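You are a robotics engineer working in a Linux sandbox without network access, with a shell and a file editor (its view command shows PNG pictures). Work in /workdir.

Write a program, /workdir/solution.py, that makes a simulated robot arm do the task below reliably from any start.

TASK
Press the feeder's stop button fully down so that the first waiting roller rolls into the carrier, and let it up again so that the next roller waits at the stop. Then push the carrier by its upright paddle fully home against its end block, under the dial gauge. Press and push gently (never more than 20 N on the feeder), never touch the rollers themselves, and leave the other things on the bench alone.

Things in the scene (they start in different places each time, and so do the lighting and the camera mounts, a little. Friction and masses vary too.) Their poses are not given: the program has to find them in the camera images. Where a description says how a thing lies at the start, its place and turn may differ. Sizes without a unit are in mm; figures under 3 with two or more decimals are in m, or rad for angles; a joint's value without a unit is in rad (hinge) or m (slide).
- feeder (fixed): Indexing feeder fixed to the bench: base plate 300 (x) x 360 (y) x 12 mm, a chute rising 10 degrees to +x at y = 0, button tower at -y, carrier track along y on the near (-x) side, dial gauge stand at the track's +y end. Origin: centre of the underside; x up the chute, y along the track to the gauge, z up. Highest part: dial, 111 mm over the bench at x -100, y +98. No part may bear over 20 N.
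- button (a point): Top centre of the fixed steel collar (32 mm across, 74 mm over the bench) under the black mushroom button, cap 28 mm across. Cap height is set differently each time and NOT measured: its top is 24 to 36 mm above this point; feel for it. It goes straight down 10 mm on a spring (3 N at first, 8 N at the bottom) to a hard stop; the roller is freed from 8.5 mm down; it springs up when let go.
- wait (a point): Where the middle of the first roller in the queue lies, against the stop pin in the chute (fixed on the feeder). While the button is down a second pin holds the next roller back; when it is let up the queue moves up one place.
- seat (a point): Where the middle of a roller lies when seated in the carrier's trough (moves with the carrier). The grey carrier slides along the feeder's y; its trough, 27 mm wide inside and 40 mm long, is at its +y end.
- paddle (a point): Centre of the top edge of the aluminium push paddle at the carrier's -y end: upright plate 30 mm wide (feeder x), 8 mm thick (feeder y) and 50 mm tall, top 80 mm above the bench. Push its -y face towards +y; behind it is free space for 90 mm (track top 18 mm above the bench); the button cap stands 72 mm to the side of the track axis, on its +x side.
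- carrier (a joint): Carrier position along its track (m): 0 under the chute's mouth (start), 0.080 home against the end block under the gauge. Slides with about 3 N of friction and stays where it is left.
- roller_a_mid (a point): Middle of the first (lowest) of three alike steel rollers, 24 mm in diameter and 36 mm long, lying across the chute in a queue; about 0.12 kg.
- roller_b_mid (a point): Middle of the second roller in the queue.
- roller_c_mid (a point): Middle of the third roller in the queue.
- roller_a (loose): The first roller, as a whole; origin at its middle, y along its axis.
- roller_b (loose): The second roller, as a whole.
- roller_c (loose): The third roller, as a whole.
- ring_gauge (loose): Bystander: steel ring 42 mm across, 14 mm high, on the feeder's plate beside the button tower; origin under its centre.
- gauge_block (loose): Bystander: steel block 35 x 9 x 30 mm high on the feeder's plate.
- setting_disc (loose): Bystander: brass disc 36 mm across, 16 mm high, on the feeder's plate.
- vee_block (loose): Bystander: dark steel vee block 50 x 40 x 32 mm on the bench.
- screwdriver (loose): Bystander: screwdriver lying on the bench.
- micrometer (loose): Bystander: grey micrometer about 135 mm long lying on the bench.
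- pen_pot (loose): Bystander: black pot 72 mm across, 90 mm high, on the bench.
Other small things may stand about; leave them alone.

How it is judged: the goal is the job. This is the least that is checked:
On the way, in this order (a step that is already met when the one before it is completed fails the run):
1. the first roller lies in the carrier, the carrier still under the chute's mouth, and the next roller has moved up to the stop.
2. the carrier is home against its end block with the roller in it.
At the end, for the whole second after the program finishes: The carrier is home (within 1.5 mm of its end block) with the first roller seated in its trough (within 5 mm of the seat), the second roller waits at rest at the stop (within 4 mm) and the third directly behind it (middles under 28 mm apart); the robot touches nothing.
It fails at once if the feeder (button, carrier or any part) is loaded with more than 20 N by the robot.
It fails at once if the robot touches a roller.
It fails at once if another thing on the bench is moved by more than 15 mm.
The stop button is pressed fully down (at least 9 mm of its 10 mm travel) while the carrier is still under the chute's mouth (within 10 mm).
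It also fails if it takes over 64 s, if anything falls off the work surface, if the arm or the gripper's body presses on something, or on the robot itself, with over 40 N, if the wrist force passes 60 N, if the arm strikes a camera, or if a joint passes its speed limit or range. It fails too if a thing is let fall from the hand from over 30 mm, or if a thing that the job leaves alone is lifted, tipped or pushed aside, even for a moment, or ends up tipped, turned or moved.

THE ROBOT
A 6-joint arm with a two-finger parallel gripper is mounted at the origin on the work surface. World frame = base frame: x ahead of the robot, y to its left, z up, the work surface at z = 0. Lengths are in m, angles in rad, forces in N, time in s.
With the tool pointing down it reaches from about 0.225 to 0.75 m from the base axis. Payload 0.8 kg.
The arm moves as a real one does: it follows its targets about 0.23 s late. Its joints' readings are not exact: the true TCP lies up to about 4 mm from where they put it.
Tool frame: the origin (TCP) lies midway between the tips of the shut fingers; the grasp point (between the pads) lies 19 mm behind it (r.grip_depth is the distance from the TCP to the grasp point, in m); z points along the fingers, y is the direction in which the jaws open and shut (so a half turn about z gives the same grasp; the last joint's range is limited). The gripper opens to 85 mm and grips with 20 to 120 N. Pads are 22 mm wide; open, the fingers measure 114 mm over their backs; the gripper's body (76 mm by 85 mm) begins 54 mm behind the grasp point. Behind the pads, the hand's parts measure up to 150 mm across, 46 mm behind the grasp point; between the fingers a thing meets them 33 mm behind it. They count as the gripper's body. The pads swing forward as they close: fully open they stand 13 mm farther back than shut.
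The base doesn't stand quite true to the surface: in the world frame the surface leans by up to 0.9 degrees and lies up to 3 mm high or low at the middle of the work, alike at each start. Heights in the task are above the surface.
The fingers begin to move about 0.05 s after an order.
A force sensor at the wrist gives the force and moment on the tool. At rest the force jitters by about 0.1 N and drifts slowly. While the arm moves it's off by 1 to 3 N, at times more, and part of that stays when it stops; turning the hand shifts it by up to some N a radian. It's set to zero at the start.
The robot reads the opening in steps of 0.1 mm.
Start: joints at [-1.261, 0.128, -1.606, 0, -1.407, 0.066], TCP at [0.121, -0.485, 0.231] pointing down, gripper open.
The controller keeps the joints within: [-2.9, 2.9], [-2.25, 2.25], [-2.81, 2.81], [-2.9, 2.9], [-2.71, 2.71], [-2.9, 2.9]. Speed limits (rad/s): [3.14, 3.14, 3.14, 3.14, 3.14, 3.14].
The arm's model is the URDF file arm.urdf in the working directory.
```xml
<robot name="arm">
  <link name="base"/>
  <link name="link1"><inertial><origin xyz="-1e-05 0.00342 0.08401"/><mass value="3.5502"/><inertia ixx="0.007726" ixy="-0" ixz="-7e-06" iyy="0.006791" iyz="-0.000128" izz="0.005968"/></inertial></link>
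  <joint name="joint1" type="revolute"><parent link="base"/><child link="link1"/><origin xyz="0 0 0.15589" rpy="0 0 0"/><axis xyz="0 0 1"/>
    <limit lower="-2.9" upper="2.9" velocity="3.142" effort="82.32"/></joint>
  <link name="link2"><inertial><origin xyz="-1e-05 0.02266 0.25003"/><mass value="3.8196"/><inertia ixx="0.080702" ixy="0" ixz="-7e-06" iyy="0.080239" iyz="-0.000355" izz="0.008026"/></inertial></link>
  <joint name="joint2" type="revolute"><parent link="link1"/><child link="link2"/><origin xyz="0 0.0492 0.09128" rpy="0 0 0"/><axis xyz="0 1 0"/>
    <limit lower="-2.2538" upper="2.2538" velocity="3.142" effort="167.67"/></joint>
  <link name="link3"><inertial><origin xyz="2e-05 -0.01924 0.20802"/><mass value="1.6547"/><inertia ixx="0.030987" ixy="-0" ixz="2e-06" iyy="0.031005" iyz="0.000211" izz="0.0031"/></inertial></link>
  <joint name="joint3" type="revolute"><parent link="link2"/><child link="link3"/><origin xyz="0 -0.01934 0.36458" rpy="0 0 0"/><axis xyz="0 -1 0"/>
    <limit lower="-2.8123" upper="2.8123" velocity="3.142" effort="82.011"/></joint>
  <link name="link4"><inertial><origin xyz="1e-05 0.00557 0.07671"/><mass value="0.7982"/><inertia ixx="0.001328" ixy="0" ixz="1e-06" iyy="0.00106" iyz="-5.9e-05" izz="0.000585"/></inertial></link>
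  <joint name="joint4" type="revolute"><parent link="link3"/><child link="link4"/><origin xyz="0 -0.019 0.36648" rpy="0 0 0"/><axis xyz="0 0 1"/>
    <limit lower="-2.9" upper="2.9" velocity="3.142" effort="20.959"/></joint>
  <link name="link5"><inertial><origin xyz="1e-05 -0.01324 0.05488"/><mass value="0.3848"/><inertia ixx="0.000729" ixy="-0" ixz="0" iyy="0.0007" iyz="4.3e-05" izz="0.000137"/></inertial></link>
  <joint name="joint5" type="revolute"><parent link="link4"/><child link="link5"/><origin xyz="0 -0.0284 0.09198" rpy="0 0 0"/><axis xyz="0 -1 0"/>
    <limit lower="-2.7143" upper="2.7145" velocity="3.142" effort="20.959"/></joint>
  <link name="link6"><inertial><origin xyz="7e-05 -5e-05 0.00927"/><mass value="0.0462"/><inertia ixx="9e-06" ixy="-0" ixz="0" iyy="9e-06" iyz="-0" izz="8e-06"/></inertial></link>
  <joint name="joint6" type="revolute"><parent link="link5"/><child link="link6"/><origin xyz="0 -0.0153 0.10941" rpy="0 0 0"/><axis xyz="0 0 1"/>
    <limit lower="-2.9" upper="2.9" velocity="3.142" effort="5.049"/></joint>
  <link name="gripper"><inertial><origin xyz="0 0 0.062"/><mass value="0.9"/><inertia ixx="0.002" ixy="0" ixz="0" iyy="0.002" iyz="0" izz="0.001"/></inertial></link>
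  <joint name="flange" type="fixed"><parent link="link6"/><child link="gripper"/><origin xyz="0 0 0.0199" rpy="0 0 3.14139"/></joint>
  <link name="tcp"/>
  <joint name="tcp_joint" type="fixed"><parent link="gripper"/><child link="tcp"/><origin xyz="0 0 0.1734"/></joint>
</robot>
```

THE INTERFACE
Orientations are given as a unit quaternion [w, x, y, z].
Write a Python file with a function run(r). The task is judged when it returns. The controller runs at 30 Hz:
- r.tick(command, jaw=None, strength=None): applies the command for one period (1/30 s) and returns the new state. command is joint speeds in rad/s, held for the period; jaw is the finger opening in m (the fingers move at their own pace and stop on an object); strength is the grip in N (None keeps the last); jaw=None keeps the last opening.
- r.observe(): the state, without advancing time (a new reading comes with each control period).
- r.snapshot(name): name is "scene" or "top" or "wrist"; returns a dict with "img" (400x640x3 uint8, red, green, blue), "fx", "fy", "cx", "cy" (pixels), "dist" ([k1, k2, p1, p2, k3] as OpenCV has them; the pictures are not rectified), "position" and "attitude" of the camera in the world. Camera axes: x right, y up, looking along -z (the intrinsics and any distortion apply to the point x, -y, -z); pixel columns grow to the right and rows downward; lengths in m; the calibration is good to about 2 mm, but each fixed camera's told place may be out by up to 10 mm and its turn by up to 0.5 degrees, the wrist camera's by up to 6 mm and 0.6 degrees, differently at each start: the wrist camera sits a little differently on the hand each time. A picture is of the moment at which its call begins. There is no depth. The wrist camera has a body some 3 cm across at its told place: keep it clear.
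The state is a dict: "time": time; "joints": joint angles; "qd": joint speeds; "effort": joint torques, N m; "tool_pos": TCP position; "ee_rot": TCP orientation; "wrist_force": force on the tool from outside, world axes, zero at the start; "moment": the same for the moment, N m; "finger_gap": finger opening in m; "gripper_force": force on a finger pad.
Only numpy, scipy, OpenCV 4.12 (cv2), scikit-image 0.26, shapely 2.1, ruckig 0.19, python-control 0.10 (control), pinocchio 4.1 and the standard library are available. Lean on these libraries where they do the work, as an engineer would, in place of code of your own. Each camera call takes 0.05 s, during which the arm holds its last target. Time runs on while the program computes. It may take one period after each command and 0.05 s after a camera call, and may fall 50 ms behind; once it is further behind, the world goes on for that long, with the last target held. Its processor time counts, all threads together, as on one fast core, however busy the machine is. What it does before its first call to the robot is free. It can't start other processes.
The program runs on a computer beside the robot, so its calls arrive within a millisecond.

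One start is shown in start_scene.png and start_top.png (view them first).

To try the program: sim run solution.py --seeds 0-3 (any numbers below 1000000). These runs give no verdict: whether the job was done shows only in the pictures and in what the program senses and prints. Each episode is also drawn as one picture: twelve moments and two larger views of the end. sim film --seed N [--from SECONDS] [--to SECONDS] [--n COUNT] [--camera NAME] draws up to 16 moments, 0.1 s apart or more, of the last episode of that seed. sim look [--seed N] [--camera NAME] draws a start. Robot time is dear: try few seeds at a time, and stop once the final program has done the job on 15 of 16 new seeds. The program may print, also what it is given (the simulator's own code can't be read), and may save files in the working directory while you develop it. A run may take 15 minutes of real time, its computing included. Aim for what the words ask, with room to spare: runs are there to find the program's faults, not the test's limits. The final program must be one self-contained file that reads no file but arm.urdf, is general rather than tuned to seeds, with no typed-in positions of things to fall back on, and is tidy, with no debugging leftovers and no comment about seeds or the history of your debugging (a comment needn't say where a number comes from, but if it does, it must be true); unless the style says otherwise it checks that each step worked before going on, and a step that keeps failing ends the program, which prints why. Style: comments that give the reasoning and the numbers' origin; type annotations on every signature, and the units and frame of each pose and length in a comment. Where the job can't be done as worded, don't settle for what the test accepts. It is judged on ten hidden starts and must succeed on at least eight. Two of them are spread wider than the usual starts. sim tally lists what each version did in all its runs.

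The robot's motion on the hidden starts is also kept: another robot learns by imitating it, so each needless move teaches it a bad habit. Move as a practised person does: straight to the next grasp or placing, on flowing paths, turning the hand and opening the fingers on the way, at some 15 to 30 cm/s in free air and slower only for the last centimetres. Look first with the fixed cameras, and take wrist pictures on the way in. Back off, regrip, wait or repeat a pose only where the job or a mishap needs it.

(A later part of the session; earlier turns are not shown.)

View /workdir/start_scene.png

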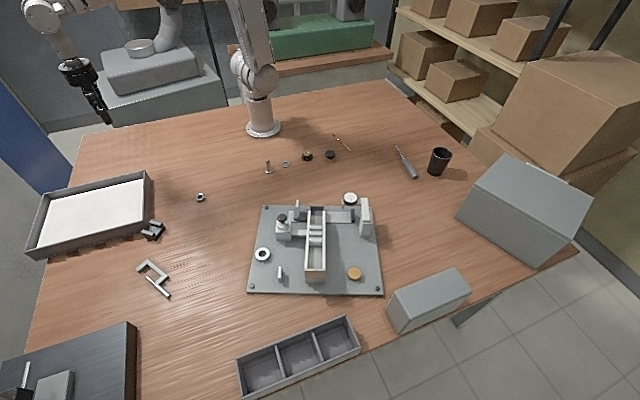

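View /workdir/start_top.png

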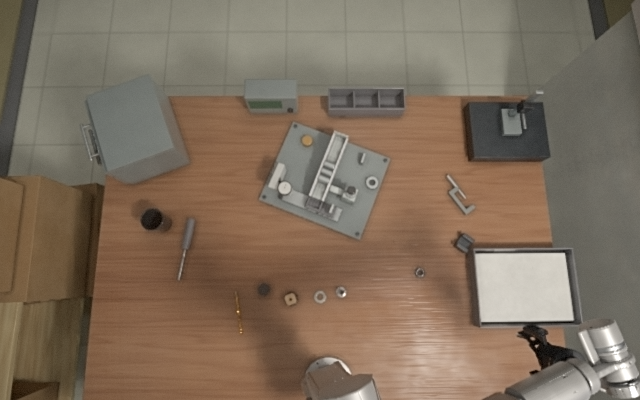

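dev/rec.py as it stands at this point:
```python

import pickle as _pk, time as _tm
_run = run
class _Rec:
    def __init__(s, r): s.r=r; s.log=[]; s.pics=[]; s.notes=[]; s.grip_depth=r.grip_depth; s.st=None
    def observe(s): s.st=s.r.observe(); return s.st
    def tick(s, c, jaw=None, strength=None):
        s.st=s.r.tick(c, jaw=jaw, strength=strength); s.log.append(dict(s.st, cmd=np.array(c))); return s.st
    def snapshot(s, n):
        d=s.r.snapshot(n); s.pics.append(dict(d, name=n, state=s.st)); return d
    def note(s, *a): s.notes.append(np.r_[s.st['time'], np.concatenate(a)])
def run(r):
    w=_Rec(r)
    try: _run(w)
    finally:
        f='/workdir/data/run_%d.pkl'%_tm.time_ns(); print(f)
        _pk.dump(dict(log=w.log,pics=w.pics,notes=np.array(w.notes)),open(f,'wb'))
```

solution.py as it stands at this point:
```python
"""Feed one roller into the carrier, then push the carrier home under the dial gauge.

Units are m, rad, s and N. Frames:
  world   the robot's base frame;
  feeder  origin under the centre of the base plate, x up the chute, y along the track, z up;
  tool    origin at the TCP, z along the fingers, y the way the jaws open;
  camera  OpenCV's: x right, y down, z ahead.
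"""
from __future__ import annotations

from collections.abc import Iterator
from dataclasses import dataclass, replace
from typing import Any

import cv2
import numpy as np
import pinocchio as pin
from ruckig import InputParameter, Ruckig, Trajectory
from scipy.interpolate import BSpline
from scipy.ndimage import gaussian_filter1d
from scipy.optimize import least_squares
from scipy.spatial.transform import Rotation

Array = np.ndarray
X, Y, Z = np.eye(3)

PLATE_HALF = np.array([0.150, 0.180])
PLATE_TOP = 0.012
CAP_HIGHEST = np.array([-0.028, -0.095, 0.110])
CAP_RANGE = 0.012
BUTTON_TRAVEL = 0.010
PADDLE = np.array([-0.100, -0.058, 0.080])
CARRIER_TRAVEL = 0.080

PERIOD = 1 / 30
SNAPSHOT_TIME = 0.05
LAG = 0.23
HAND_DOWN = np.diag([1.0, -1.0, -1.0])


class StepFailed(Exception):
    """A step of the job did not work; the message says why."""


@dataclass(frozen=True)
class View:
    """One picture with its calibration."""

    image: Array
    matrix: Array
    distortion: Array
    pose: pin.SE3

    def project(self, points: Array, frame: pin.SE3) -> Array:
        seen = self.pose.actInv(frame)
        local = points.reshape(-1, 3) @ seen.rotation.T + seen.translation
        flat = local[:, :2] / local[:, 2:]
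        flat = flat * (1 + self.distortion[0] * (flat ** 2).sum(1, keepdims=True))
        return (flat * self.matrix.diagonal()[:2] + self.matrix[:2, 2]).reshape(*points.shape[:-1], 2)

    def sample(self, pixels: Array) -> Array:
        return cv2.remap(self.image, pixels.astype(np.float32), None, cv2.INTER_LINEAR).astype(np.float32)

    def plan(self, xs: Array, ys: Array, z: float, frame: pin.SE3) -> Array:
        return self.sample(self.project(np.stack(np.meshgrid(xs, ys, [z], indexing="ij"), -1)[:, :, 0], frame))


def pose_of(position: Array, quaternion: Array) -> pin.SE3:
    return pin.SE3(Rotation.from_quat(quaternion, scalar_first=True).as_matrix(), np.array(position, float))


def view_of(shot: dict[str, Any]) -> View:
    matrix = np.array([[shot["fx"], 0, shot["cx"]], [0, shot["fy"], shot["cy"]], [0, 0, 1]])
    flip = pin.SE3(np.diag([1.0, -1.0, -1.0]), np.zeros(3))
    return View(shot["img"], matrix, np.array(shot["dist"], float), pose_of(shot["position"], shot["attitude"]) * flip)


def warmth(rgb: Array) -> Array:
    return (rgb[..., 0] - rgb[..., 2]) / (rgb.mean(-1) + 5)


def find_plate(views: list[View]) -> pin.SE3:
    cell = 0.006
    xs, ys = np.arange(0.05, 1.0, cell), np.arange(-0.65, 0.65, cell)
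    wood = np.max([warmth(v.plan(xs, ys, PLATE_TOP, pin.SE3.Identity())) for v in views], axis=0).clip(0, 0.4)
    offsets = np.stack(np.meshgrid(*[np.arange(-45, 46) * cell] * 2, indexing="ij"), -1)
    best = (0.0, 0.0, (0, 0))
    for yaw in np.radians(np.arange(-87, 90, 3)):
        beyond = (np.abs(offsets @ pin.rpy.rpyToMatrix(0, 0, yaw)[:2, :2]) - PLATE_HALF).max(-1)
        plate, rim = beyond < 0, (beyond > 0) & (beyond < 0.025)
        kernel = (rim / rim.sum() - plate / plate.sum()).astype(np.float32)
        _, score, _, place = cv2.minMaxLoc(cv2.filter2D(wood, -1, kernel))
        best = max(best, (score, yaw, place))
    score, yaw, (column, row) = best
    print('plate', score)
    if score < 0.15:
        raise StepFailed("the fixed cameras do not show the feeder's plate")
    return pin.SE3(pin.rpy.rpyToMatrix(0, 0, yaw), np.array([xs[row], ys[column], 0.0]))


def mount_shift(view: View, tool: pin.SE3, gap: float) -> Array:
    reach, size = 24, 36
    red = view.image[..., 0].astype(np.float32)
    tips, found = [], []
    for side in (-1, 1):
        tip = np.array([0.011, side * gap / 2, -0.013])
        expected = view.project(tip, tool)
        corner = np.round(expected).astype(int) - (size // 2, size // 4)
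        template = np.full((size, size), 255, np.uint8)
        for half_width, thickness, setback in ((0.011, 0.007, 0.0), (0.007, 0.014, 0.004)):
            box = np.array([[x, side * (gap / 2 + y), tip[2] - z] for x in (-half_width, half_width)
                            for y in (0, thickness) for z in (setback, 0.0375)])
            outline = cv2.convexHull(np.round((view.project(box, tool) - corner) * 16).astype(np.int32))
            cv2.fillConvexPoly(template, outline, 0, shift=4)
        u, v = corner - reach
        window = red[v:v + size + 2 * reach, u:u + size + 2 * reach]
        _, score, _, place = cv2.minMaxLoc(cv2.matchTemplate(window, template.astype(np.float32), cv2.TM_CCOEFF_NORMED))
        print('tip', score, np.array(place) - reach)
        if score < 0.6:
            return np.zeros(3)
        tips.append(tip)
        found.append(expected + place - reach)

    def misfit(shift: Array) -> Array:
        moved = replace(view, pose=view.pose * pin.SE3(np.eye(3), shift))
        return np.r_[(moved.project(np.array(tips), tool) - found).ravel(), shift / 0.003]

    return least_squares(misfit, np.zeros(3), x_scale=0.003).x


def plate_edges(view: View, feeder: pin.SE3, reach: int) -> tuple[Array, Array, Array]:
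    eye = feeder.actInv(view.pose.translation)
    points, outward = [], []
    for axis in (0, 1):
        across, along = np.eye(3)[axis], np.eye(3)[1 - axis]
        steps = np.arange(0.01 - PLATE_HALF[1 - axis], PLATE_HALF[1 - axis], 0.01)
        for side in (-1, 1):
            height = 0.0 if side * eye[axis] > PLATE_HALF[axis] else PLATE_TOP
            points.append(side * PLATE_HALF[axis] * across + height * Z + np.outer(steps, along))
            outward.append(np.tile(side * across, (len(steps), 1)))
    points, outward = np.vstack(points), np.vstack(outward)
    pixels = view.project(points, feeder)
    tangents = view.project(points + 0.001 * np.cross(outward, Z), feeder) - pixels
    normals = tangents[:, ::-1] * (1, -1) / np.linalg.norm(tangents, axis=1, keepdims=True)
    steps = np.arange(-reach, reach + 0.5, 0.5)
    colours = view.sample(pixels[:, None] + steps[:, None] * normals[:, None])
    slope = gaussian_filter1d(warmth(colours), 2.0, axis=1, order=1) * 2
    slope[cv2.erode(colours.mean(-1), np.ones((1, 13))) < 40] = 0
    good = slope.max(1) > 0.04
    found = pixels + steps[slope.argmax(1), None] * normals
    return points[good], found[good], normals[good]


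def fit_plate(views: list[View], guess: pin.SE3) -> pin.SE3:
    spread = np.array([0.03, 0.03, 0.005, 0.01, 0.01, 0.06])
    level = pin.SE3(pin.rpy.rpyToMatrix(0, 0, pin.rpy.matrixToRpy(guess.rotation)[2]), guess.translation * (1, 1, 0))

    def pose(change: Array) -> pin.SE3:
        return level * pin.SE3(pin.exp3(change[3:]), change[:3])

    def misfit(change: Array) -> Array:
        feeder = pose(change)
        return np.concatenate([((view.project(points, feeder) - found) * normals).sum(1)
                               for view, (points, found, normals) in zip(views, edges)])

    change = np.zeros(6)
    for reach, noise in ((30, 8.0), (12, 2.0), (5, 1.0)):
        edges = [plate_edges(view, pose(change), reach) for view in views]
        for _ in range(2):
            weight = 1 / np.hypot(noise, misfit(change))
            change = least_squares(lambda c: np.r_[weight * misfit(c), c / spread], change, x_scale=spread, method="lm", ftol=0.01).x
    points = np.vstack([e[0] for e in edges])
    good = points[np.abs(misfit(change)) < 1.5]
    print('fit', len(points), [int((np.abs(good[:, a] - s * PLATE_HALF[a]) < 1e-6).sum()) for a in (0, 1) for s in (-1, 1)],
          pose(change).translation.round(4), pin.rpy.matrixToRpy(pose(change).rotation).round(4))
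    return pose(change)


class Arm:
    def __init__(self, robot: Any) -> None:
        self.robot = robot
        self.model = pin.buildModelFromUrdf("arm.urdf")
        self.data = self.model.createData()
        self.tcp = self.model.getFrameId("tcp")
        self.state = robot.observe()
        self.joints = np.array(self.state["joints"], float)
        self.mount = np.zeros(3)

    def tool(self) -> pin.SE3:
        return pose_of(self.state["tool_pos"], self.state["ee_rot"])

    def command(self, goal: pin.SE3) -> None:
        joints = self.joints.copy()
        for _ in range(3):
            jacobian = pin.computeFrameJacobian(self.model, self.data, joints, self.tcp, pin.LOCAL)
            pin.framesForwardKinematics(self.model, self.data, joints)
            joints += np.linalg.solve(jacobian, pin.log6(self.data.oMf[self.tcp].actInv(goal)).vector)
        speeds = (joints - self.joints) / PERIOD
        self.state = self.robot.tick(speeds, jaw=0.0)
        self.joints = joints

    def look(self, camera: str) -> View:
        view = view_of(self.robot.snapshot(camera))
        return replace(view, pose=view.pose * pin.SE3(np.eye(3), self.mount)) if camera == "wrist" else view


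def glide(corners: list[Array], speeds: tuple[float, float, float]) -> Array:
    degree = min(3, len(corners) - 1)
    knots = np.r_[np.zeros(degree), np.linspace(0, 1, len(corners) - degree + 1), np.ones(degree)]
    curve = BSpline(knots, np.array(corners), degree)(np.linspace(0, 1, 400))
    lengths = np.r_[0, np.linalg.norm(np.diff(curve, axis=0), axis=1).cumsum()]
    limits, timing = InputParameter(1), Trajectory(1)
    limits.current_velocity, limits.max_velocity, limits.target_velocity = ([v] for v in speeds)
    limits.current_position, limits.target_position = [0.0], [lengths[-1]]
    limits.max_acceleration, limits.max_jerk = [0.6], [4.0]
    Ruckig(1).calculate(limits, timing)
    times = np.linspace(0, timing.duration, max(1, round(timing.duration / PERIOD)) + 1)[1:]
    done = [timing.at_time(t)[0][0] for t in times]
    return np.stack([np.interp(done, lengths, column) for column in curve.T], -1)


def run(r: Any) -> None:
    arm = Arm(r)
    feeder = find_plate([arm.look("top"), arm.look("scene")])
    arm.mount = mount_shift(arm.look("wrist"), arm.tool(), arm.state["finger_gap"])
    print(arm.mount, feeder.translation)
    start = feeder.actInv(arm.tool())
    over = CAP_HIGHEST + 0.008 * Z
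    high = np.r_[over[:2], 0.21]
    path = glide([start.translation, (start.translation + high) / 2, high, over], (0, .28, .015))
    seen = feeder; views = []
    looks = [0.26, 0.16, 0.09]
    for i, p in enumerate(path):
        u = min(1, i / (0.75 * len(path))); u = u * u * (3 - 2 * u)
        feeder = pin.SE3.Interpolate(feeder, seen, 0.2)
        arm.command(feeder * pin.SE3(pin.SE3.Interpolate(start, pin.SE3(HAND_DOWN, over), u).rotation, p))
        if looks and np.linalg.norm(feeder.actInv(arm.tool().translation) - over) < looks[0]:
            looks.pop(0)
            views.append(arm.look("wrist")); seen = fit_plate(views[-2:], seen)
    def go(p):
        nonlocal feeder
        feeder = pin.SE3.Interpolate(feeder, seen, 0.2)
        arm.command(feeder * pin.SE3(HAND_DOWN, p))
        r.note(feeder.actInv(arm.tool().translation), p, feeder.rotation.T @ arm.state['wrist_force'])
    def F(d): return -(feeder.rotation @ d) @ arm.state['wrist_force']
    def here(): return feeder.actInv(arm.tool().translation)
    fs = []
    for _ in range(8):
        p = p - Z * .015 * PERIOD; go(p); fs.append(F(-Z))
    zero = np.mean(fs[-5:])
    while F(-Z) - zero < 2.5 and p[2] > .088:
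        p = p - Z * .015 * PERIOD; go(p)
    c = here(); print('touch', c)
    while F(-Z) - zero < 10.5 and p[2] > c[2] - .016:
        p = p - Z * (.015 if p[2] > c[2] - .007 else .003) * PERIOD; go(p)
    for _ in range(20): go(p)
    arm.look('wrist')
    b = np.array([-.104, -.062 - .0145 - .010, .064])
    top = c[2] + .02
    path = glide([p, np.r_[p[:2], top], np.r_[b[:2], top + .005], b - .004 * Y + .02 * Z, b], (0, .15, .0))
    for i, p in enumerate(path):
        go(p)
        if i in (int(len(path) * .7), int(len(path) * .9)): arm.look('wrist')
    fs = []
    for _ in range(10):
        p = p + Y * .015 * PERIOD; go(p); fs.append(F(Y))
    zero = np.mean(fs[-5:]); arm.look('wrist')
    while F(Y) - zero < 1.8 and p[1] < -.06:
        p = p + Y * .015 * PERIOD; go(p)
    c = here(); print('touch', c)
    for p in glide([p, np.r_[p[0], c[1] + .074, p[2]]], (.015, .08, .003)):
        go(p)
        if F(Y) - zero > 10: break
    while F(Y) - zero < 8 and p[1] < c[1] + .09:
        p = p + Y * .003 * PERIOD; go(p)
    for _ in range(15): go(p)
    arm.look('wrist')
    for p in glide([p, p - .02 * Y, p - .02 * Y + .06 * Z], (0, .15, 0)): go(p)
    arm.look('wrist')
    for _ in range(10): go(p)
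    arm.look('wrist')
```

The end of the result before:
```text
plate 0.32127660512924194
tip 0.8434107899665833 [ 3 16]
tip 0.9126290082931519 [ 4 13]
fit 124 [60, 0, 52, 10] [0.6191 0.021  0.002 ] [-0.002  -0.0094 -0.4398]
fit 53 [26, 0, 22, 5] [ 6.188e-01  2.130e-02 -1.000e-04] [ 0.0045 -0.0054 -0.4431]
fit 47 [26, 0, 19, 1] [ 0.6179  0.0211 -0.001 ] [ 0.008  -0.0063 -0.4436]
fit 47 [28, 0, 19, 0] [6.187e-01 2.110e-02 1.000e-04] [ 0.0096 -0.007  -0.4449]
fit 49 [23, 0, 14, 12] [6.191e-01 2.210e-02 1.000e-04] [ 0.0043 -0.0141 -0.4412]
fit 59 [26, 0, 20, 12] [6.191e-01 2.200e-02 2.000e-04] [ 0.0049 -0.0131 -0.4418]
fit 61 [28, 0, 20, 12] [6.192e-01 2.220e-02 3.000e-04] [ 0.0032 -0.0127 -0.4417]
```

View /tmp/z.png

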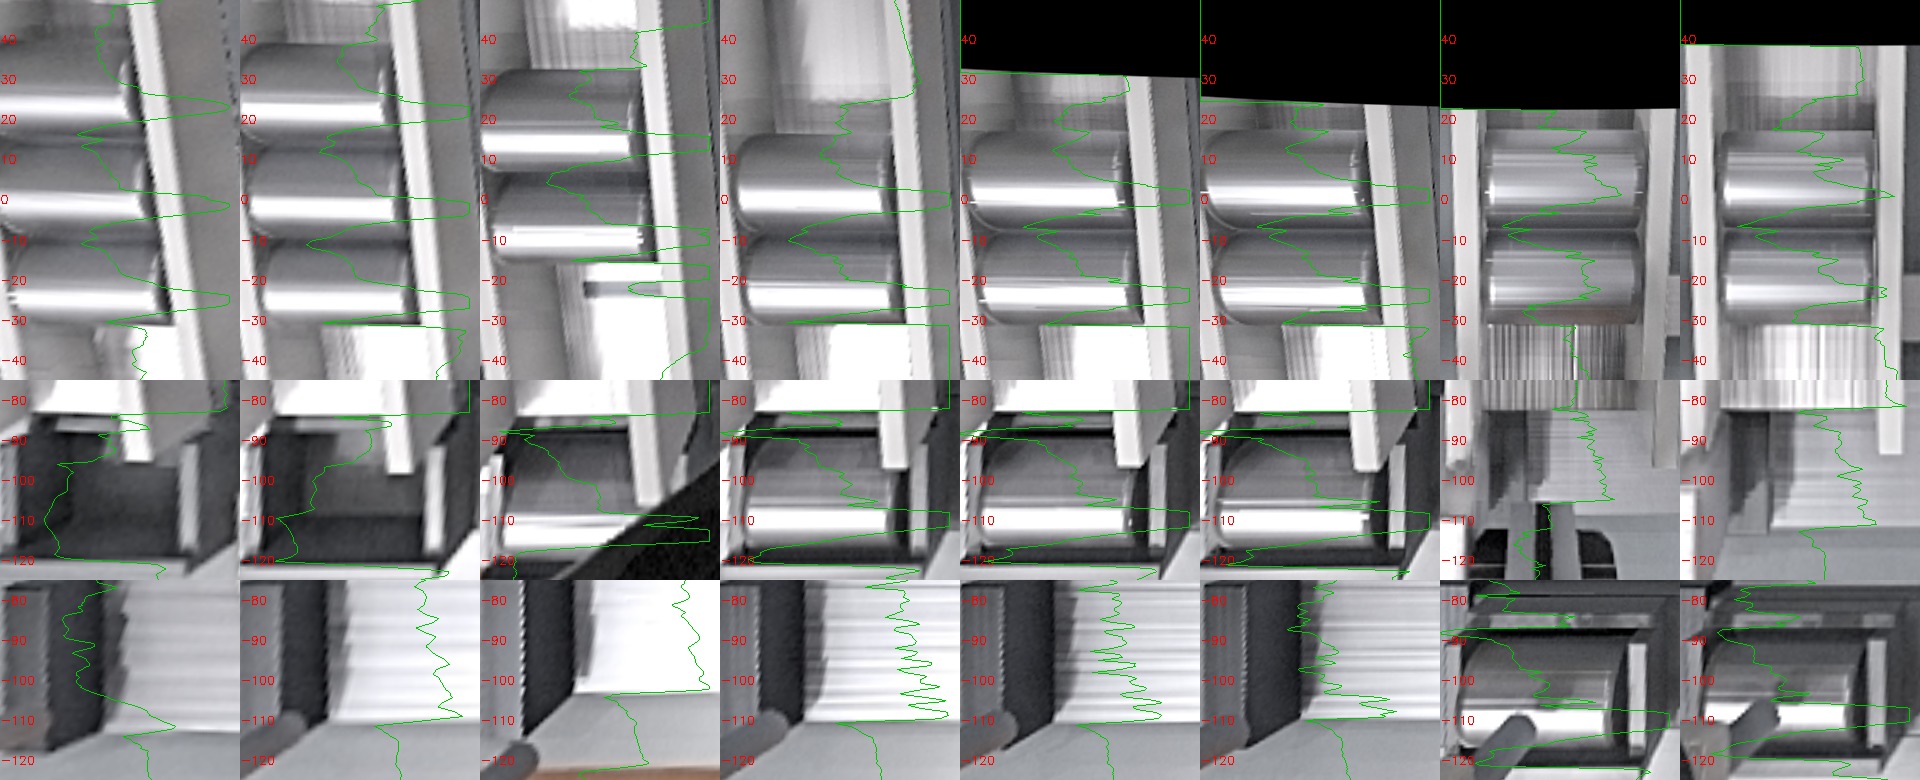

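```bash
cd /workdir; cat > solution.py <<'E'
"""Feed one roller into the carrier, then push the carrier home under the dial gauge.

The fixed cameras find the feeder's plate, and wrist pictures taken on the way in refine its pose.
The shut fingers then press the button with their tips and push the paddle with their backs, in one
hand attitude. Both strokes are felt to their hard stop, and the rollers are checked by sight.

Units are m, rad, s and N unless a comment says otherwise. Frames:
  world   the robot's base frame;
  feeder  origin under the centre of the base plate, x up the chute, y along the track, z up;
  tool    origin at the TCP, z along the fingers, y the way the jaws open;
  camera  as in OpenCV: x right, y down, z ahead.
"""
from __future__ import annotations

from dataclasses import dataclass, replace
from typing import Any

import cv2
import numpy as np
import pinocchio as pin
from ruckig import InputParameter, Ruckig, Trajectory
from scipy.interpolate import BSpline
from scipy.ndimage import gaussian_filter1d
from scipy.optimize import least_squares
from scipy.spatial.transform import Rotation

Array = np.ndarray
X, Y, Z = np.eye(3)

# The feeder's build (m, feeder frame). Sizes and travels are from the task's description, as are
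# the cap's and paddle's heights; the other coordinates were measured in wrist pictures.
PLATE_HALF = np.array([0.150, 0.180])
PLATE_TOP = 0.012
CAP_HIGHEST = np.array([-0.028, -0.095, 0.110])  # top of the cap: collar 74 mm, plus 36 mm at most
CAP_LOWEST = CAP_HIGHEST - 0.012 * Z
BUTTON_TRAVEL = 0.010
PADDLE_FACE = np.array([-0.100, -0.062, 0.080])  # middle of the top edge of its -y face, at the start
CARRIER_TRAVEL = 0.080
SEAT = np.array([-0.101, 0.0, 0.045])  # middle of a roller in the carrier, under the chute's mouth
ROLLER_RADIUS = 0.012
CHUTE = np.array([np.cos(np.radians(10)), 0.0, np.sin(np.radians(10))])  # unit vector up the chute
QUEUE = [np.array([-0.019, 0.0, 0.066]) + place * 2 * ROLLER_RADIUS * CHUTE for place in range(3)]

# The hand points down with its jaws along the track (tool frame in the feeder frame). Its wide side
# then passes the button tower edge-on, and the wrist camera looks over the chute and the carrier.
HAND_DOWN = np.diag([1.0, -1.0, -1.0])
FINGER_BACK = 0.014  # m from the TCP to the back of a shut finger: (114 - 85 mm) / 2, rounded down
# TCP on meeting the paddle (m, feeder frame): 16 mm down its face, on the flat of the finger's back,
# and 3 mm off its middle, which leaves the 22 mm pads 7 mm of room as they pass the chute's mouth.
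PUSH_POINT = PADDLE_FACE - 0.003 * X - FINGER_BACK * Y - 0.016 * Z
SIGHT_ERROR = 0.004  # m allowed for the error of the feeder's pose against the fingers
OVER_CAP = CAP_HIGHEST + SIGHT_ERROR * Z  # TCP where feeling for the cap begins (m, feeder frame)
BEHIND_PADDLE = PUSH_POINT - 0.007 * Y  # the same for the paddle

PERIOD = 1 / 30  # s, the controller's
LAG = 0.23  # s by which the arm follows its target
TRAVEL_SPEED = 0.28  # m/s, across the bench
HOP_SPEED = 0.16  # m/s, for the short moves over the feeder
PUSH_SPEED = 0.08  # m/s at most between first touch and hard stop
FEEL_SPEED = 0.02  # m/s: the lag adds 5 mm after a touch, only half the button's soft travel
CREEP_SPEED = 0.004  # m/s: the arm was measured at about 5 N/mm, so a hard stop builds 0.7 N a period
TOUCH = 1.3  # N: under half of the 3 N both parts start at, and some 4 times the noise at FEEL_SPEED
BUTTON_FIRM = 10.0  # N: 2 N over the spring's 8 N at the bottom
CARRIER_FIRM = 6.5  # N: twice the carrier's friction
OVERLOAD = 4.0  # N over the firm load at which a stroke ends at once, well short of the 20 N limit
ATTEMPTS = 3


class StepFailed(Exception):
    """A step of the job did not work; the message says why."""


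def pose_of(position: Array, quaternion: Array) -> pin.SE3:
    """A pose from a position (m) and a quaternion [w, x, y, z], in the frame they are given in."""
    return pin.SE3(Rotation.from_quat(quaternion, scalar_first=True).as_matrix(), np.array(position, float))


@dataclass(frozen=True)
class View:
    """One picture with its calibration."""

    image: Array  # RGB
    matrix: Array  # intrinsics, pixels
    distortion: Array
    pose: pin.SE3  # camera in the world

    @staticmethod
    def from_snapshot(shot: dict[str, Any]) -> View:
        """Convert a snapshot, whose camera has y up and looks along -z."""
        matrix = np.array([[shot["fx"], 0, shot["cx"]], [0, shot["fy"], shot["cy"]], [0, 0, 1]])
        flip = pin.SE3(np.diag([1.0, -1.0, -1.0]), np.zeros(3))
        pose = pose_of(shot["position"], shot["attitude"]) * flip
        return View(shot["img"], matrix, np.array(shot["dist"], float), pose)

    def shifted(self, shift: Array) -> View:
        """The same picture with the camera's place corrected by `shift` (m, camera frame)."""
        return replace(self, pose=self.pose * pin.SE3(np.eye(3), shift))

    def project(self, points: Array, frame: pin.SE3) -> Array:
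        """Pixels of `points` (m), which are given in `frame` (a pose in the world)."""
        seen = self.pose.actInv(frame)
        pixels, _ = cv2.projectPoints(points.reshape(-1, 3), pin.log3(seen.rotation), seen.translation,
                                      self.matrix, self.distortion)
        return pixels.reshape(*points.shape[:-1], 2)

    def sample(self, pixels: Array) -> Array:
        """Colours at a 2-D array of pixels; black outside the picture."""
        return cv2.remap(self.image, pixels.astype(np.float32), None, cv2.INTER_LINEAR).astype(np.float32)

    def plan(self, xs: Array, ys: Array, z: float, frame: pin.SE3) -> Array:
        """Colours on the grid `xs` by `ys` at height `z` (m, in `frame`, a pose in the world)."""
        grid = np.stack(np.meshgrid(xs, ys, [z], indexing="ij"), -1)[:, :, 0]
        return self.sample(self.project(grid, frame))


def warmth(rgb: Array) -> Array:
    """Red over blue, regardless of shadow: about 0 on the grey plate and 0.4 or more on the wood."""
    return (rgb[..., 0] - rgb[..., 2]) / (rgb.mean(-1) + 5)


def find_plate(views: list[View]) -> pin.SE3:
    """Rough pose of the feeder in the world: the grey rectangle of its size with wood all round."""
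    cell = 0.006  # m; the grid covers more than the arm can reach ahead of it (world frame)
    xs, ys = np.arange(0.05, 1.0, cell), np.arange(-0.65, 0.65, cell)
    # Glare and tall things hide the wood in different places for each camera, so the warmer one wins.
    wood = np.max([warmth(view.plan(xs, ys, PLATE_TOP, pin.SE3.Identity())) for view in views], axis=0)
    wood = wood.clip(0, 0.4)
    offsets = np.stack(np.meshgrid(*[np.arange(-45, 46) * cell] * 2, indexing="ij"), -1)
    matches = []
    # The track is on the side near the robot, which settles the rectangle's half-turn symmetry.
    for yaw in np.radians(np.arange(-87, 90, 3)):
        beyond = (np.abs(offsets @ pin.rpy.rpyToMatrix(0, 0, yaw)[:2, :2]) - PLATE_HALF).max(-1)
        plate, rim = beyond < 0, (beyond > 0) & (beyond < 0.025)
        kernel = (rim / rim.sum() - plate / plate.sum()).astype(np.float32)
        _, contrast, _, place = cv2.minMaxLoc(cv2.filter2D(wood, -1, kernel))
        matches.append((contrast, yaw, place))
    contrast, yaw, (column, row) = max(matches)
    if contrast < 0.12:  # the plate was measured at about 0.3
        raise StepFailed("the fixed cameras do not show the feeder's plate")
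    return pin.SE3(pin.rpy.rpyToMatrix(0, 0, yaw), np.array([xs[row], ys[column], 0.0]))


def mount_shift(view: View, tool: pin.SE3, gap: float) -> Array:
    """How far the wrist camera sits from its told place (m, camera frame), by the open fingertips.

    `tool` is the tool's pose in the world and `gap` the finger opening (m). If a tip does not stand
    out, the told place is kept: its 6 mm of error still leaves the fingers on cap and paddle.
    """
    reach, size = 24, 36  # pixels: 6 mm and 0.6 degrees move a tip by up to about 16
    red = view.image[..., 0].astype(np.float32)  # the fingers are darkest against the wood in red
    tips, found = [], []
    for side in (-1, 1):
        # The pad's corner nearest the camera (m, tool frame): 22 mm wide, 13 mm back when open.
        tip = np.array([0.011, side * gap / 2, -0.013])
        expected = view.project(tip, tool)
        corner = np.round(expected).astype(int) - (size // 2, size // 4)
        template = np.full((size, size), 255, np.uint8)
        # The finger's outline is that of two boxes, pad and backing (m, measured in wrist pictures).
        for half_width, thickness, setback in ((0.011, 0.007, 0.0), (0.007, FINGER_BACK, 0.004)):
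            box = np.array([[x, side * (gap / 2 + y), tip[2] - z] for x in (-half_width, half_width)
                            for y in (0, thickness) for z in (setback, 0.037)])
            outline = cv2.convexHull(np.round((view.project(box, tool) - corner) * 16).astype(np.int32))
            cv2.fillConvexPoly(template, outline, 0, shift=4)
        u, v = corner - reach
        window = red[v:v + size + 2 * reach, u:u + size + 2 * reach]
        match = cv2.matchTemplate(window, template.astype(np.float32), cv2.TM_CCOEFF_NORMED)
        _, score, _, place = cv2.minMaxLoc(match)
        if score < 0.6:
            return np.zeros(3)
        tips.append(tip)
        found.append(expected + place - reach)

    def misfit(shift: Array) -> Array:
        """Pixel errors, and the shift against its spread (m): the tips tell depth only poorly."""
        errors = view.shifted(shift).project(np.array(tips), tool) - found
        return np.r_[errors.ravel() / 1.5, shift / (0.006, 0.006, 0.002)]

    return least_squares(misfit, np.zeros(3), x_scale=0.003).x


def plate_edges(view: View, feeder: pin.SE3, reach: int) -> tuple[Array, Array, Array]:
    """Find the step from grey to wood within `reach` pixels of where `feeder` (world) puts it.

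    Returns points of the plate's outline (m, feeder frame), the pixels found for them, and the
    outline's outward unit normals in the picture.
    """
    eye = feeder.actInv(view.pose.translation)
    points, alongs = [], []
    for axis in (0, 1):
        stations = np.arange(0.01 - PLATE_HALF[1 - axis], PLATE_HALF[1 - axis], 0.01)
        for outward in (np.eye(3)[axis], -np.eye(3)[axis]):
            # A side that faces the camera is grey too, so there the outline is its lower edge.
            height = 0.0 if eye @ outward > PLATE_HALF[axis] else PLATE_TOP
            along = np.cross(outward, Z)
            points.append(PLATE_HALF[axis] * outward + height * Z + np.outer(stations, along))
            alongs.append(np.tile(along, (len(stations), 1)))
    points = np.vstack(points)
    pixels = view.project(points, feeder)
    tangents = view.project(points + 0.001 * np.vstack(alongs), feeder) - pixels
    normals = tangents[:, ::-1] * (1, -1) / np.linalg.norm(tangents, axis=1, keepdims=True)
    steps = np.arange(-reach, reach + 0.5, 0.5)
    colours = view.sample(pixels[:, None] + steps[:, None] * normals[:, None])
    slope = gaussian_filter1d(warmth(colours), 2.0, axis=1, order=1) / 0.5  # warmth per pixel
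    # Colour means nothing within 3 pixels of the black fingers or of the picture's border.
    slope[cv2.erode(colours.mean(-1), np.ones((1, 13))) < 40] = 0
    clear = slope.max(1) > 0.025
    found = pixels + steps[slope.argmax(1), None] * normals
    return points[clear], found[clear], normals[clear]


def fit_plate(views: list[View], guess: pin.SE3) -> pin.SE3 | None:
    """Refine the feeder's pose (world) on the plate's outline; None if too little of it agrees."""
    # How far the truth may lie from a level plate at the guess (m and rad, feeder frame).
    spread = np.array([0.03, 0.03, 0.005, 0.01, 0.01, 0.06])
    yaw = pin.rpy.matrixToRpy(guess.rotation)[2]
    level = pin.SE3(pin.rpy.rpyToMatrix(0, 0, yaw), guess.translation * (1, 1, 0))

    def pose(change: Array) -> pin.SE3:
        """The feeder in the world after a shift (m) and a turn (rad) in its own frame."""
        return level * pin.SE3(pin.exp3(change[3:]), change[:3])

    def misfit(change: Array) -> Array:
        """Distances (pixels) of the edges found from the outline."""
        return np.concatenate([((view.project(points, pose(change)) - found) * normals).sum(1)
                               for view, (points, found, normals) in zip(views, edges)])

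    change = np.zeros(6)
    # Narrow the search and the tolerance (pixels) together. Cauchy weights drop the false edges of
    # the gauge stand, the brass disc and things lying beside the plate.
    for reach, tolerance in ((30, 8.0), (12, 2.0), (5, 1.0)):
        edges = [plate_edges(view, pose(change), reach) for view in views]
        if not all(len(points) for points, _, _ in edges):
            return None
        for _ in range(2):
            weight = 1 / np.hypot(tolerance, misfit(change))
            change = least_squares(lambda trial: np.r_[weight * misfit(trial), trial / spread], change,
                                   x_scale=spread, method="lm", ftol=0.01).x
    agreed = np.vstack([points for points, _, _ in edges])[np.abs(misfit(change)) < 1.5]
    # It takes a good stretch of two sides at right angles to fix the pose.
    return pose(change) if np.isclose(np.abs(agreed[:, :2]), PLATE_HALF).sum(0).min() >= 10 else None


def roller_at(view: View, feeder: pin.SE3, middle: Array) -> bool:
    """Whether a roller lies at `middle` (m, feeder frame); `feeder` is that frame in the world.

    Across its axis a steel roller is a bright band between two dark rims; trough and chute are not.
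    """
    across = np.arange(-0.016, 0.0161, 0.0005)
    patch = view.plan(middle[0] + across, middle[1] + np.linspace(-0.01, 0.01, 15), middle[2], feeder)
    profile = gaussian_filter1d(np.median(patch.mean(-1), axis=1), 1.0)
    band = profile[np.abs(across) <= 0.008].max()
    rim = max(profile[np.abs(across - side * ROLLER_RADIUS) <= 0.0035].min() for side in (-1, 1))
    return bool(rim < 0.78 * band)


def glide(corners: list[Array], start_speed: float, top_speed: float, end_speed: float) -> Array:
    """One point per period along a smooth curve that rounds `corners` (m, any one frame; m/s)."""
    degree = min(3, len(corners) - 1)
    knots = np.r_[np.zeros(degree), np.linspace(0, 1, len(corners) - degree + 1), np.ones(degree)]
    curve = BSpline(knots, np.array(corners), degree)(np.linspace(0, 1, 400))
    lengths = np.r_[0, np.linalg.norm(np.diff(curve, axis=0), axis=1).cumsum()]
    move, timing = InputParameter(1), Trajectory(1)
    move.current_position, move.target_position = [0.0], [lengths[-1]]
    move.current_velocity, move.max_velocity, move.target_velocity = [start_speed], [top_speed], [end_speed]
    move.max_acceleration, move.max_jerk = [0.6], [4.0]  # m/s^2, m/s^3: keeps the force reading calm
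    Ruckig(1).calculate(move, timing)
    times = np.linspace(0, timing.duration, max(1, round(timing.duration / PERIOD)) + 1)[1:]
    covered = [timing.at_time(time)[0][0] for time in times]
    return np.stack([np.interp(covered, lengths, coordinate) for coordinate in curve.T], -1)


class Arm:
    """The robot, steered by tool poses in the world, with the fingers shut."""

    def __init__(self, robot: Any) -> None:
        self.robot = robot
        self.model = pin.buildModelFromUrdf("arm.urdf")
        self.data = self.model.createData()
        self.tcp = self.model.getFrameId("tcp")
        self.state = robot.observe()
        self.joints = np.array(self.state["joints"], float)  # the controller's target, rad

    def tool(self) -> pin.SE3:
        """The tool's measured pose in the world."""
        return pose_of(self.state["tool_pos"], self.state["ee_rot"])

    def command(self, goal: pin.SE3) -> None:
        """Move the target to `goal` (tool in the world) in one period."""
        joints = self.joints.copy()
        for _ in range(3):  # Newton steps; the goal is at most a centimetre or so from the last one
            jacobian = pin.computeFrameJacobian(self.model, self.data, joints, self.tcp, pin.LOCAL)
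            pin.framesForwardKinematics(self.model, self.data, joints)
            joints += np.linalg.solve(jacobian, pin.log6(self.data.oMf[self.tcp].actInv(goal)).vector)
        speeds = (joints - self.joints) / PERIOD
        if np.any(np.abs(speeds) > 0.8 * self.model.velocityLimit) or \
                np.any(np.abs(joints) > self.model.upperPositionLimit - 0.05):
            raise StepFailed("the feeder is out of the arm's easy reach")
        self.state = self.robot.tick(speeds, jaw=0.0)
        self.joints = joints

    def look(self, camera: str) -> View:
        """Take a picture, with the camera where the robot says it is."""
        return View.from_snapshot(self.robot.snapshot(camera))


class Job:
    """The steps of the job. All points are TCP positions in m in the feeder frame."""

    def __init__(self, arm: Arm) -> None:
        self.arm = arm
        self.mount = mount_shift(arm.look("wrist"), arm.tool(), arm.state["finger_gap"])
        self.seen = find_plate([arm.look("top"), arm.look("scene")])  # feeder in the world, best estimate
        self.feeder = self.seen  # the frame steered in; it eases over to each better estimate
        self.target = self.tip()

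    def tip(self) -> Array:
        """Where the TCP is measured to be."""
        return self.feeder.actInv(self.arm.tool().translation)

    def load(self, direction: Array) -> float:
        """The force (N, with the sensor's offset) that resists a move along a feeder-frame axis."""
        return -float(self.feeder.rotation @ direction @ self.arm.state["wrist_force"])

    def look(self) -> View:
        """A wrist picture, corrected for how the camera sits on the hand."""
        return self.arm.look("wrist").shifted(self.mount)

    def step(self, point: Array, attitude: Array = HAND_DOWN) -> None:
        """Set the target (point and tool attitude in the feeder frame) for one period."""
        self.feeder = pin.SE3.Interpolate(self.feeder, self.seen, 0.2)
        self.arm.command(self.feeder * pin.SE3(attitude, point))
        self.target = point

    def follow(self, path: Array) -> None:
        """Pass through the points of a path, one each period."""
        for point in path:
            self.step(point)

    def hold(self, seconds: float) -> None:
        """Keep the target where it is."""
        self.follow(np.tile(self.target, (round(seconds / PERIOD), 1)))

    def approach(self) -> None:
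        """Sweep to just over the cap, turning the hand and refining the feeder's pose on the way."""
        start = self.feeder.actInv(self.arm.tool())
        # Staying high until over the button clears everything on the bench and shows more of the plate.
        high = OVER_CAP + 0.10 * Z
        path = glide([start.translation, (start.translation + high) / 2, high, OVER_CAP],
                     0.0, TRAVEL_SPEED, FEEL_SPEED)
        turn = pin.log3(start.rotation.T @ HAND_DOWN)
        # m still to go at each picture: the first leaves time to steer, the second sees three sides.
        distances = [0.17, 0.07]
        views, fitted = [], False
        for index, point in enumerate(path):
            share = min(1.0, (index + 1) / (0.8 * len(path)))
            self.step(point, start.rotation @ pin.exp3(turn * share ** 2 * (3 - 2 * share)))
            if distances and np.linalg.norm(self.tip() - OVER_CAP) < distances[0]:
                distances.pop(0)
                views.append(self.look())
                fitted |= self.refine(views)
        for _ in range(ATTEMPTS):
            if fitted and views and any(roller_at(views[-1], self.seen, place) for place in QUEUE):
                return
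            self.hold(2 * LAG)
            views = [self.look()]
            fitted = self.refine(views)
            self.hold(2 * LAG)
        raise StepFailed("the wrist camera does not show the plate's outline and the rollers in the chute")

    def refine(self, views: list[View]) -> bool:
        """Improve the feeder's pose from wrist pictures; whether they showed enough for that."""
        pose = fit_plate(views, self.seen)
        if pose is not None:
            self.seen = pose
        return pose is not None

    def feel(self, direction: Array, first: Array, last: Array) -> tuple[Array, float]:
        """Advance along an axis to a touch that is expected between the points `first` and `last`.

        Returns where it came, and the force reading (N) in free air. The sensor's offset changes by
        several N over a long move, so that reading is taken from the periods just before. If no
        touch is felt, `first` is returned, with which the rest of the stroke is slow but safe.
        """
        loads, tips = [], []
        while (last - self.tip()) @ direction > 0:
            self.step(self.target + FEEL_SPEED * PERIOD * direction)
            loads.append(self.load(direction))
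            tips.append(self.tip())
            if (first - tips[-1]) @ direction > 0:
                del loads[:-8]
            elif len(loads) > 4 and min(loads[-2:]) - np.median(loads[:-2]) > TOUCH:
                return tips[-2], float(np.median(loads[:-2]))
        return first, float(np.median(loads[:8] or [self.load(direction)]))

    def stroke(self, direction: Array, first: Array, last: Array, travel: float, firm: float) -> float:
        """Touch a part (see `feel`) and drive it `travel` (m) to its stop, loaded with `firm` (N).

        Returns how far (m) it went before it stopped, or NaN if it met no stop.
        """
        touch, free = self.feel(direction, first, last)
        # Go briskly to 0.5 mm short of the stop. The arm gives under load, which adds to that margin.
        brisk = (touch - self.target) @ direction + travel - 0.0005
        path = []
        if brisk > 0.002:
            # Over a few mm there is no room to speed up and slow down again.
            top_speed = PUSH_SPEED if brisk > 0.02 else FEEL_SPEED
            path = list(glide([self.target, self.target + brisk * direction], FEEL_SPEED, top_speed, CREEP_SPEED))
        depths = []
        while (self.tip() - last) @ direction < travel:
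            self.step(path.pop(0) if path else self.target + CREEP_SPEED * PERIOD * direction)
            depths.append(float((self.tip() - touch) @ direction))
            load = self.load(direction) - free
            stalled = len(depths) > 3 and depths[-1] - depths[-4] < CREEP_SPEED * PERIOD
            if load > firm + OVERLOAD:
                # Stopped early: drop the target's lead, which the arm would turn into force.
                self.step(self.target - (self.target - self.tip()) @ direction * direction)
                return depths[-1]
            if load > firm and stalled and not path:
                # Take back what the lag has yet to deliver, so that the load stays near `firm`.
                self.step(self.target - 0.7 * CREEP_SPEED * LAG * direction)
                return depths[-1]
        return float("nan")

    def cross_to_paddle(self) -> View:
        """Let the button up and arc over to behind the paddle; returns a picture taken on the way."""
        here = self.target
        # Rise straight until the cap has come up and been left, or the finger would drag on it.
        top = here + (BUTTON_TRAVEL + 0.025) * Z
        drop = BEHIND_PADDLE - 0.007 * Y  # wide of the paddle, because the lag cuts the corner
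        path = glide([here, here + 0.018 * Z, top, np.r_[drop[:2], top[2]], drop + 0.012 * Z, drop, BEHIND_PADDLE],
                     0.0, HOP_SPEED, FEEL_SPEED)
        # 0.3 s before the end the queue has had time to move up, and the camera still sees all of it.
        late = round(0.3 / PERIOD)
        self.follow(path[:-late])
        view = self.look()
        self.follow(path[-late:])
        return view

    def roller_fed(self, view: View) -> bool:
        """Whether a roller is in the carrier and the other two are at the stop."""
        return all(roller_at(view, self.seen, place) for place in (SEAT, *QUEUE[:2]))

    def feed_roller(self) -> None:
        """Press the button and let it up; ends behind the paddle with one roller in the carrier."""
        for attempt in range(ATTEMPTS):
            if attempt:
                high = OVER_CAP + 0.02 * Z
                self.follow(glide([self.target, high, OVER_CAP], 0.0, HOP_SPEED, FEEL_SPEED))
            depth = self.stroke(-Z, OVER_CAP, CAP_LOWEST - SIGHT_ERROR * Z, BUTTON_TRAVEL, BUTTON_FIRM)
            # From rest on 10 degrees, a roller clears the stop pin (its own 24 mm) in 0.2 s.
            self.hold(0.2)
            if self.roller_fed(self.cross_to_paddle()):
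                return
            # Give a slow roller time, and look again from higher up, with the whole queue in view.
            self.follow(glide([self.target, self.target + 0.06 * Z], 0.0, HOP_SPEED, 0.0))
            self.hold(0.6)
            view = self.look()
            if self.roller_fed(view):
                drop = BEHIND_PADDLE - 0.007 * Y
                self.follow(glide([self.target, drop + 0.012 * Z, drop, BEHIND_PADDLE], 0.0, HOP_SPEED, FEEL_SPEED))
                return
            # Another press is safe only if nothing has left the queue: it would free a second roller.
            if roller_at(view, self.seen, SEAT) or not all(roller_at(view, self.seen, place) for place in QUEUE):
                raise StepFailed("the rollers are neither as they started nor one in the carrier and two at the stop")
        raise StepFailed(f"{ATTEMPTS} presses freed no roller; the last went {depth * 1000:.1f} mm down")

    def push_home(self) -> None:
        """Push the carrier to its end block, withdraw, and see that the roller is still aboard."""
        expected, left = PUSH_POINT, CARRIER_TRAVEL
        for _ in range(ATTEMPTS):
            moved = self.stroke(Y, expected - SIGHT_ERROR * Y, expected + SIGHT_ERROR * Y, left, CARRIER_FIRM)
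            left -= moved
            # The touch is timed to one period at FEEL_SPEED, 0.7 mm. NaN, no stop, ends the tries too.
            if not left > 0.0015:
                break
            expected = self.tip()
            self.follow(glide([self.target, self.target - 0.008 * Y], 0.0, HOP_SPEED, 0.0))
        back = self.target - 0.015 * Y
        self.follow(glide([self.target, back, back + 0.04 * Z], 0.0, HOP_SPEED, 0.0))
        self.hold(LAG)
        if np.isnan(left):
            raise StepFailed("the push met no end block")
        if left > 0.0015:
            raise StepFailed(f"the carrier sticks {left * 1000:.1f} mm short of home")
        view = self.look()
        # The gauge's stem hides the +y half of the seated roller, so look at the other half.
        if not all(roller_at(view, self.seen, place) for place in (SEAT + (CARRIER_TRAVEL - 0.006) * Y, *QUEUE[:2])):
            raise StepFailed("the carrier is home, but the rollers are not seen in their places")


def run(r: Any) -> None:
    """Do the job with the robot `r`, and print how it ended."""
    try:
        job = Job(Arm(r))
        job.approach()
        job.feed_roller()
        job.push_home()
    except StepFailed as failure:
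        print(f"Stopped: {failure}.")
    else:
        print("Done: the carrier is home with the first roller, and the next one waits at the stop.")
E
cat > dev/rec.py <<'E'

import pickle as _pk, time as _tm
_run = run; _notes=[]; _ev=[]
class _Rec:
    def __init__(s, r): s.r=r; s.log=[]; s.pics=[]; s.st=None
    def observe(s): s.st=s.r.observe(); return s.st
    def tick(s, c, jaw=None, strength=None):
        s.st=s.r.tick(c, jaw=jaw, strength=strength); s.log.append(dict(s.st, cmd=np.array(c))); return s.st
    def snapshot(s, n):
        d=s.r.snapshot(n); s.pics.append(dict(d, name=n, state=s.st)); return d
_step=Job.step
def _s(self,*a):
    _step(self,*a); _notes.append(np.r_[self.arm.state['time'],self.tip(),self.target,self.feeder.rotation.T@self.arm.state['wrist_force']])
    _J[:]=[self]
_J=[];Job.step=_s
_feel=Job.feel
def _f(self,*a):
    o=_feel(self,*a); print('touch',(o[0]*1e3).round(1),end=' '); return o
Job.feel=_f
_stroke=Job.stroke
def _k(self,*a):
    o=_stroke(self,*a); print('moved %.1f t=%.2f'%(o*1e3,self.arm.state['time'])); return o
Job.stroke=_k
_fit=fit_plate
def fit_plate(v,g):
    o=_fit(v,g); print('fit',None if o is None else ((o.translation*1e3).round(1),((o.translation-g.translation)*1e3).round(1),np.degrees(pin.rpy.matrixToRpy(o.rotation)).round(1))); return o
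def run(r):
    w=_Rec(r)
    try: _run(w)
    finally:
        f='/workdir/data/run_%d.pkl'%_tm.time_ns(); print(f, (_J[0].mount*1e3).round(1) if _J else '')
        _pk.dump(dict(log=w.log,pics=w.pics,notes=np.array(_notes),seen=_J[0].seen.homogeneous if _J else None,mount=_J[0].mount if _J else None),open(f,'wb'))
E
mv data/run_* data/first.pkl; cat solution.py dev/rec.py > dev/_run.py; sim run dev/_run.py --seeds 1-3
```

```text
seed 1: ran (11.44 s, 0.12 s of it while the program computed)
  peaks (forces smoothed over 0.04 s; joint_speed as a share of its limit): {'wrist_N': 11.96, 'joint_speed': 0.23}
  printed:
    fit (array([546. , 159.4,  -2.7]), array([ 10. , -12.6,  -2.7]), array([-0.4, -0.2, 12. ]))
    fit (array([546.1, 159.6,  -1.7]), array([0. , 0.2, 1. ]), array([-0.4, -0.7, 12. ]))
    touch [-27.5 -95.3 110. ] moved 9.6 t=4.97
    touch [-102.4  -74.3   64.4] moved 80.2 t=9.12
    Done: the carrier is home with the first roller, and the next one waits at the stop.
    /workdir/data/run_1799226423891364531.pkl [ 3.9 -5.6  0.1]
seed 2: ran (11.13 s, 0.12 s of it while the program computed)
  peaks (forces smoothed over 0.04 s; joint_speed as a share of its limit): {'wrist_N': 11.62, 'joint_speed': 0.18}
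  printed:
    fit (array([ 581.8, -133.9,   -3.7]), array([ -2.2, -11.9,  -3.7]), array([-0.3, -0.5,  7.9]))
    fit (array([ 581.8, -133.3,   -3.3]), array([-0. ,  0.6,  0.4]), array([-0.3, -0.6,  7.9]))
    touch [-27.6 -95.5 109.2] moved 10.0 t=4.63
    touch [-102.5  -73.2   64.5] moved 80.0 t=8.82
    Done: the carrier is home with the first roller, and the next one waits at the stop.
    /workdir/data/run_1799226424256159362.pkl [-1.  -7.3 -0.8]
seed 3: ran (11.17 s, 0.12 s of it while the program computed)
  peaks (forces smoothed over 0.04 s; joint_speed as a share of its limit): {'wrist_N': 12.48, 'joint_speed': 0.2}
  printed:
    fit (array([560.8, -61.7,  -1.6]), array([ 0.8,  0.3, -1.6]), array([ -0.2,  -0. , -13.9]))
    fit (array([561.2, -62. ,   0.9]), array([ 0.5, -0.3,  2.4]), array([ -0.1,  -0.6, -13.9]))
    touch [-27.5 -95.1 104.1] moved 10.2 t=4.81
    touch [-102.4  -74.9   64.6] moved 80.1 t=8.86
    Done: the carrier is home with the first roller, and the next one waits at the stop.
    /workdir/data/run_1799226423857286096.pkl [-0.3 -4.3  1.5]
seed 1 drawn, picture: /workdir/pics/film_11_1.png
seed 2 drawn, picture: /workdir/pics/film_11_2.png
seed 3 drawn, picture: /workdir/pics/film_11_3.png
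3 run
```

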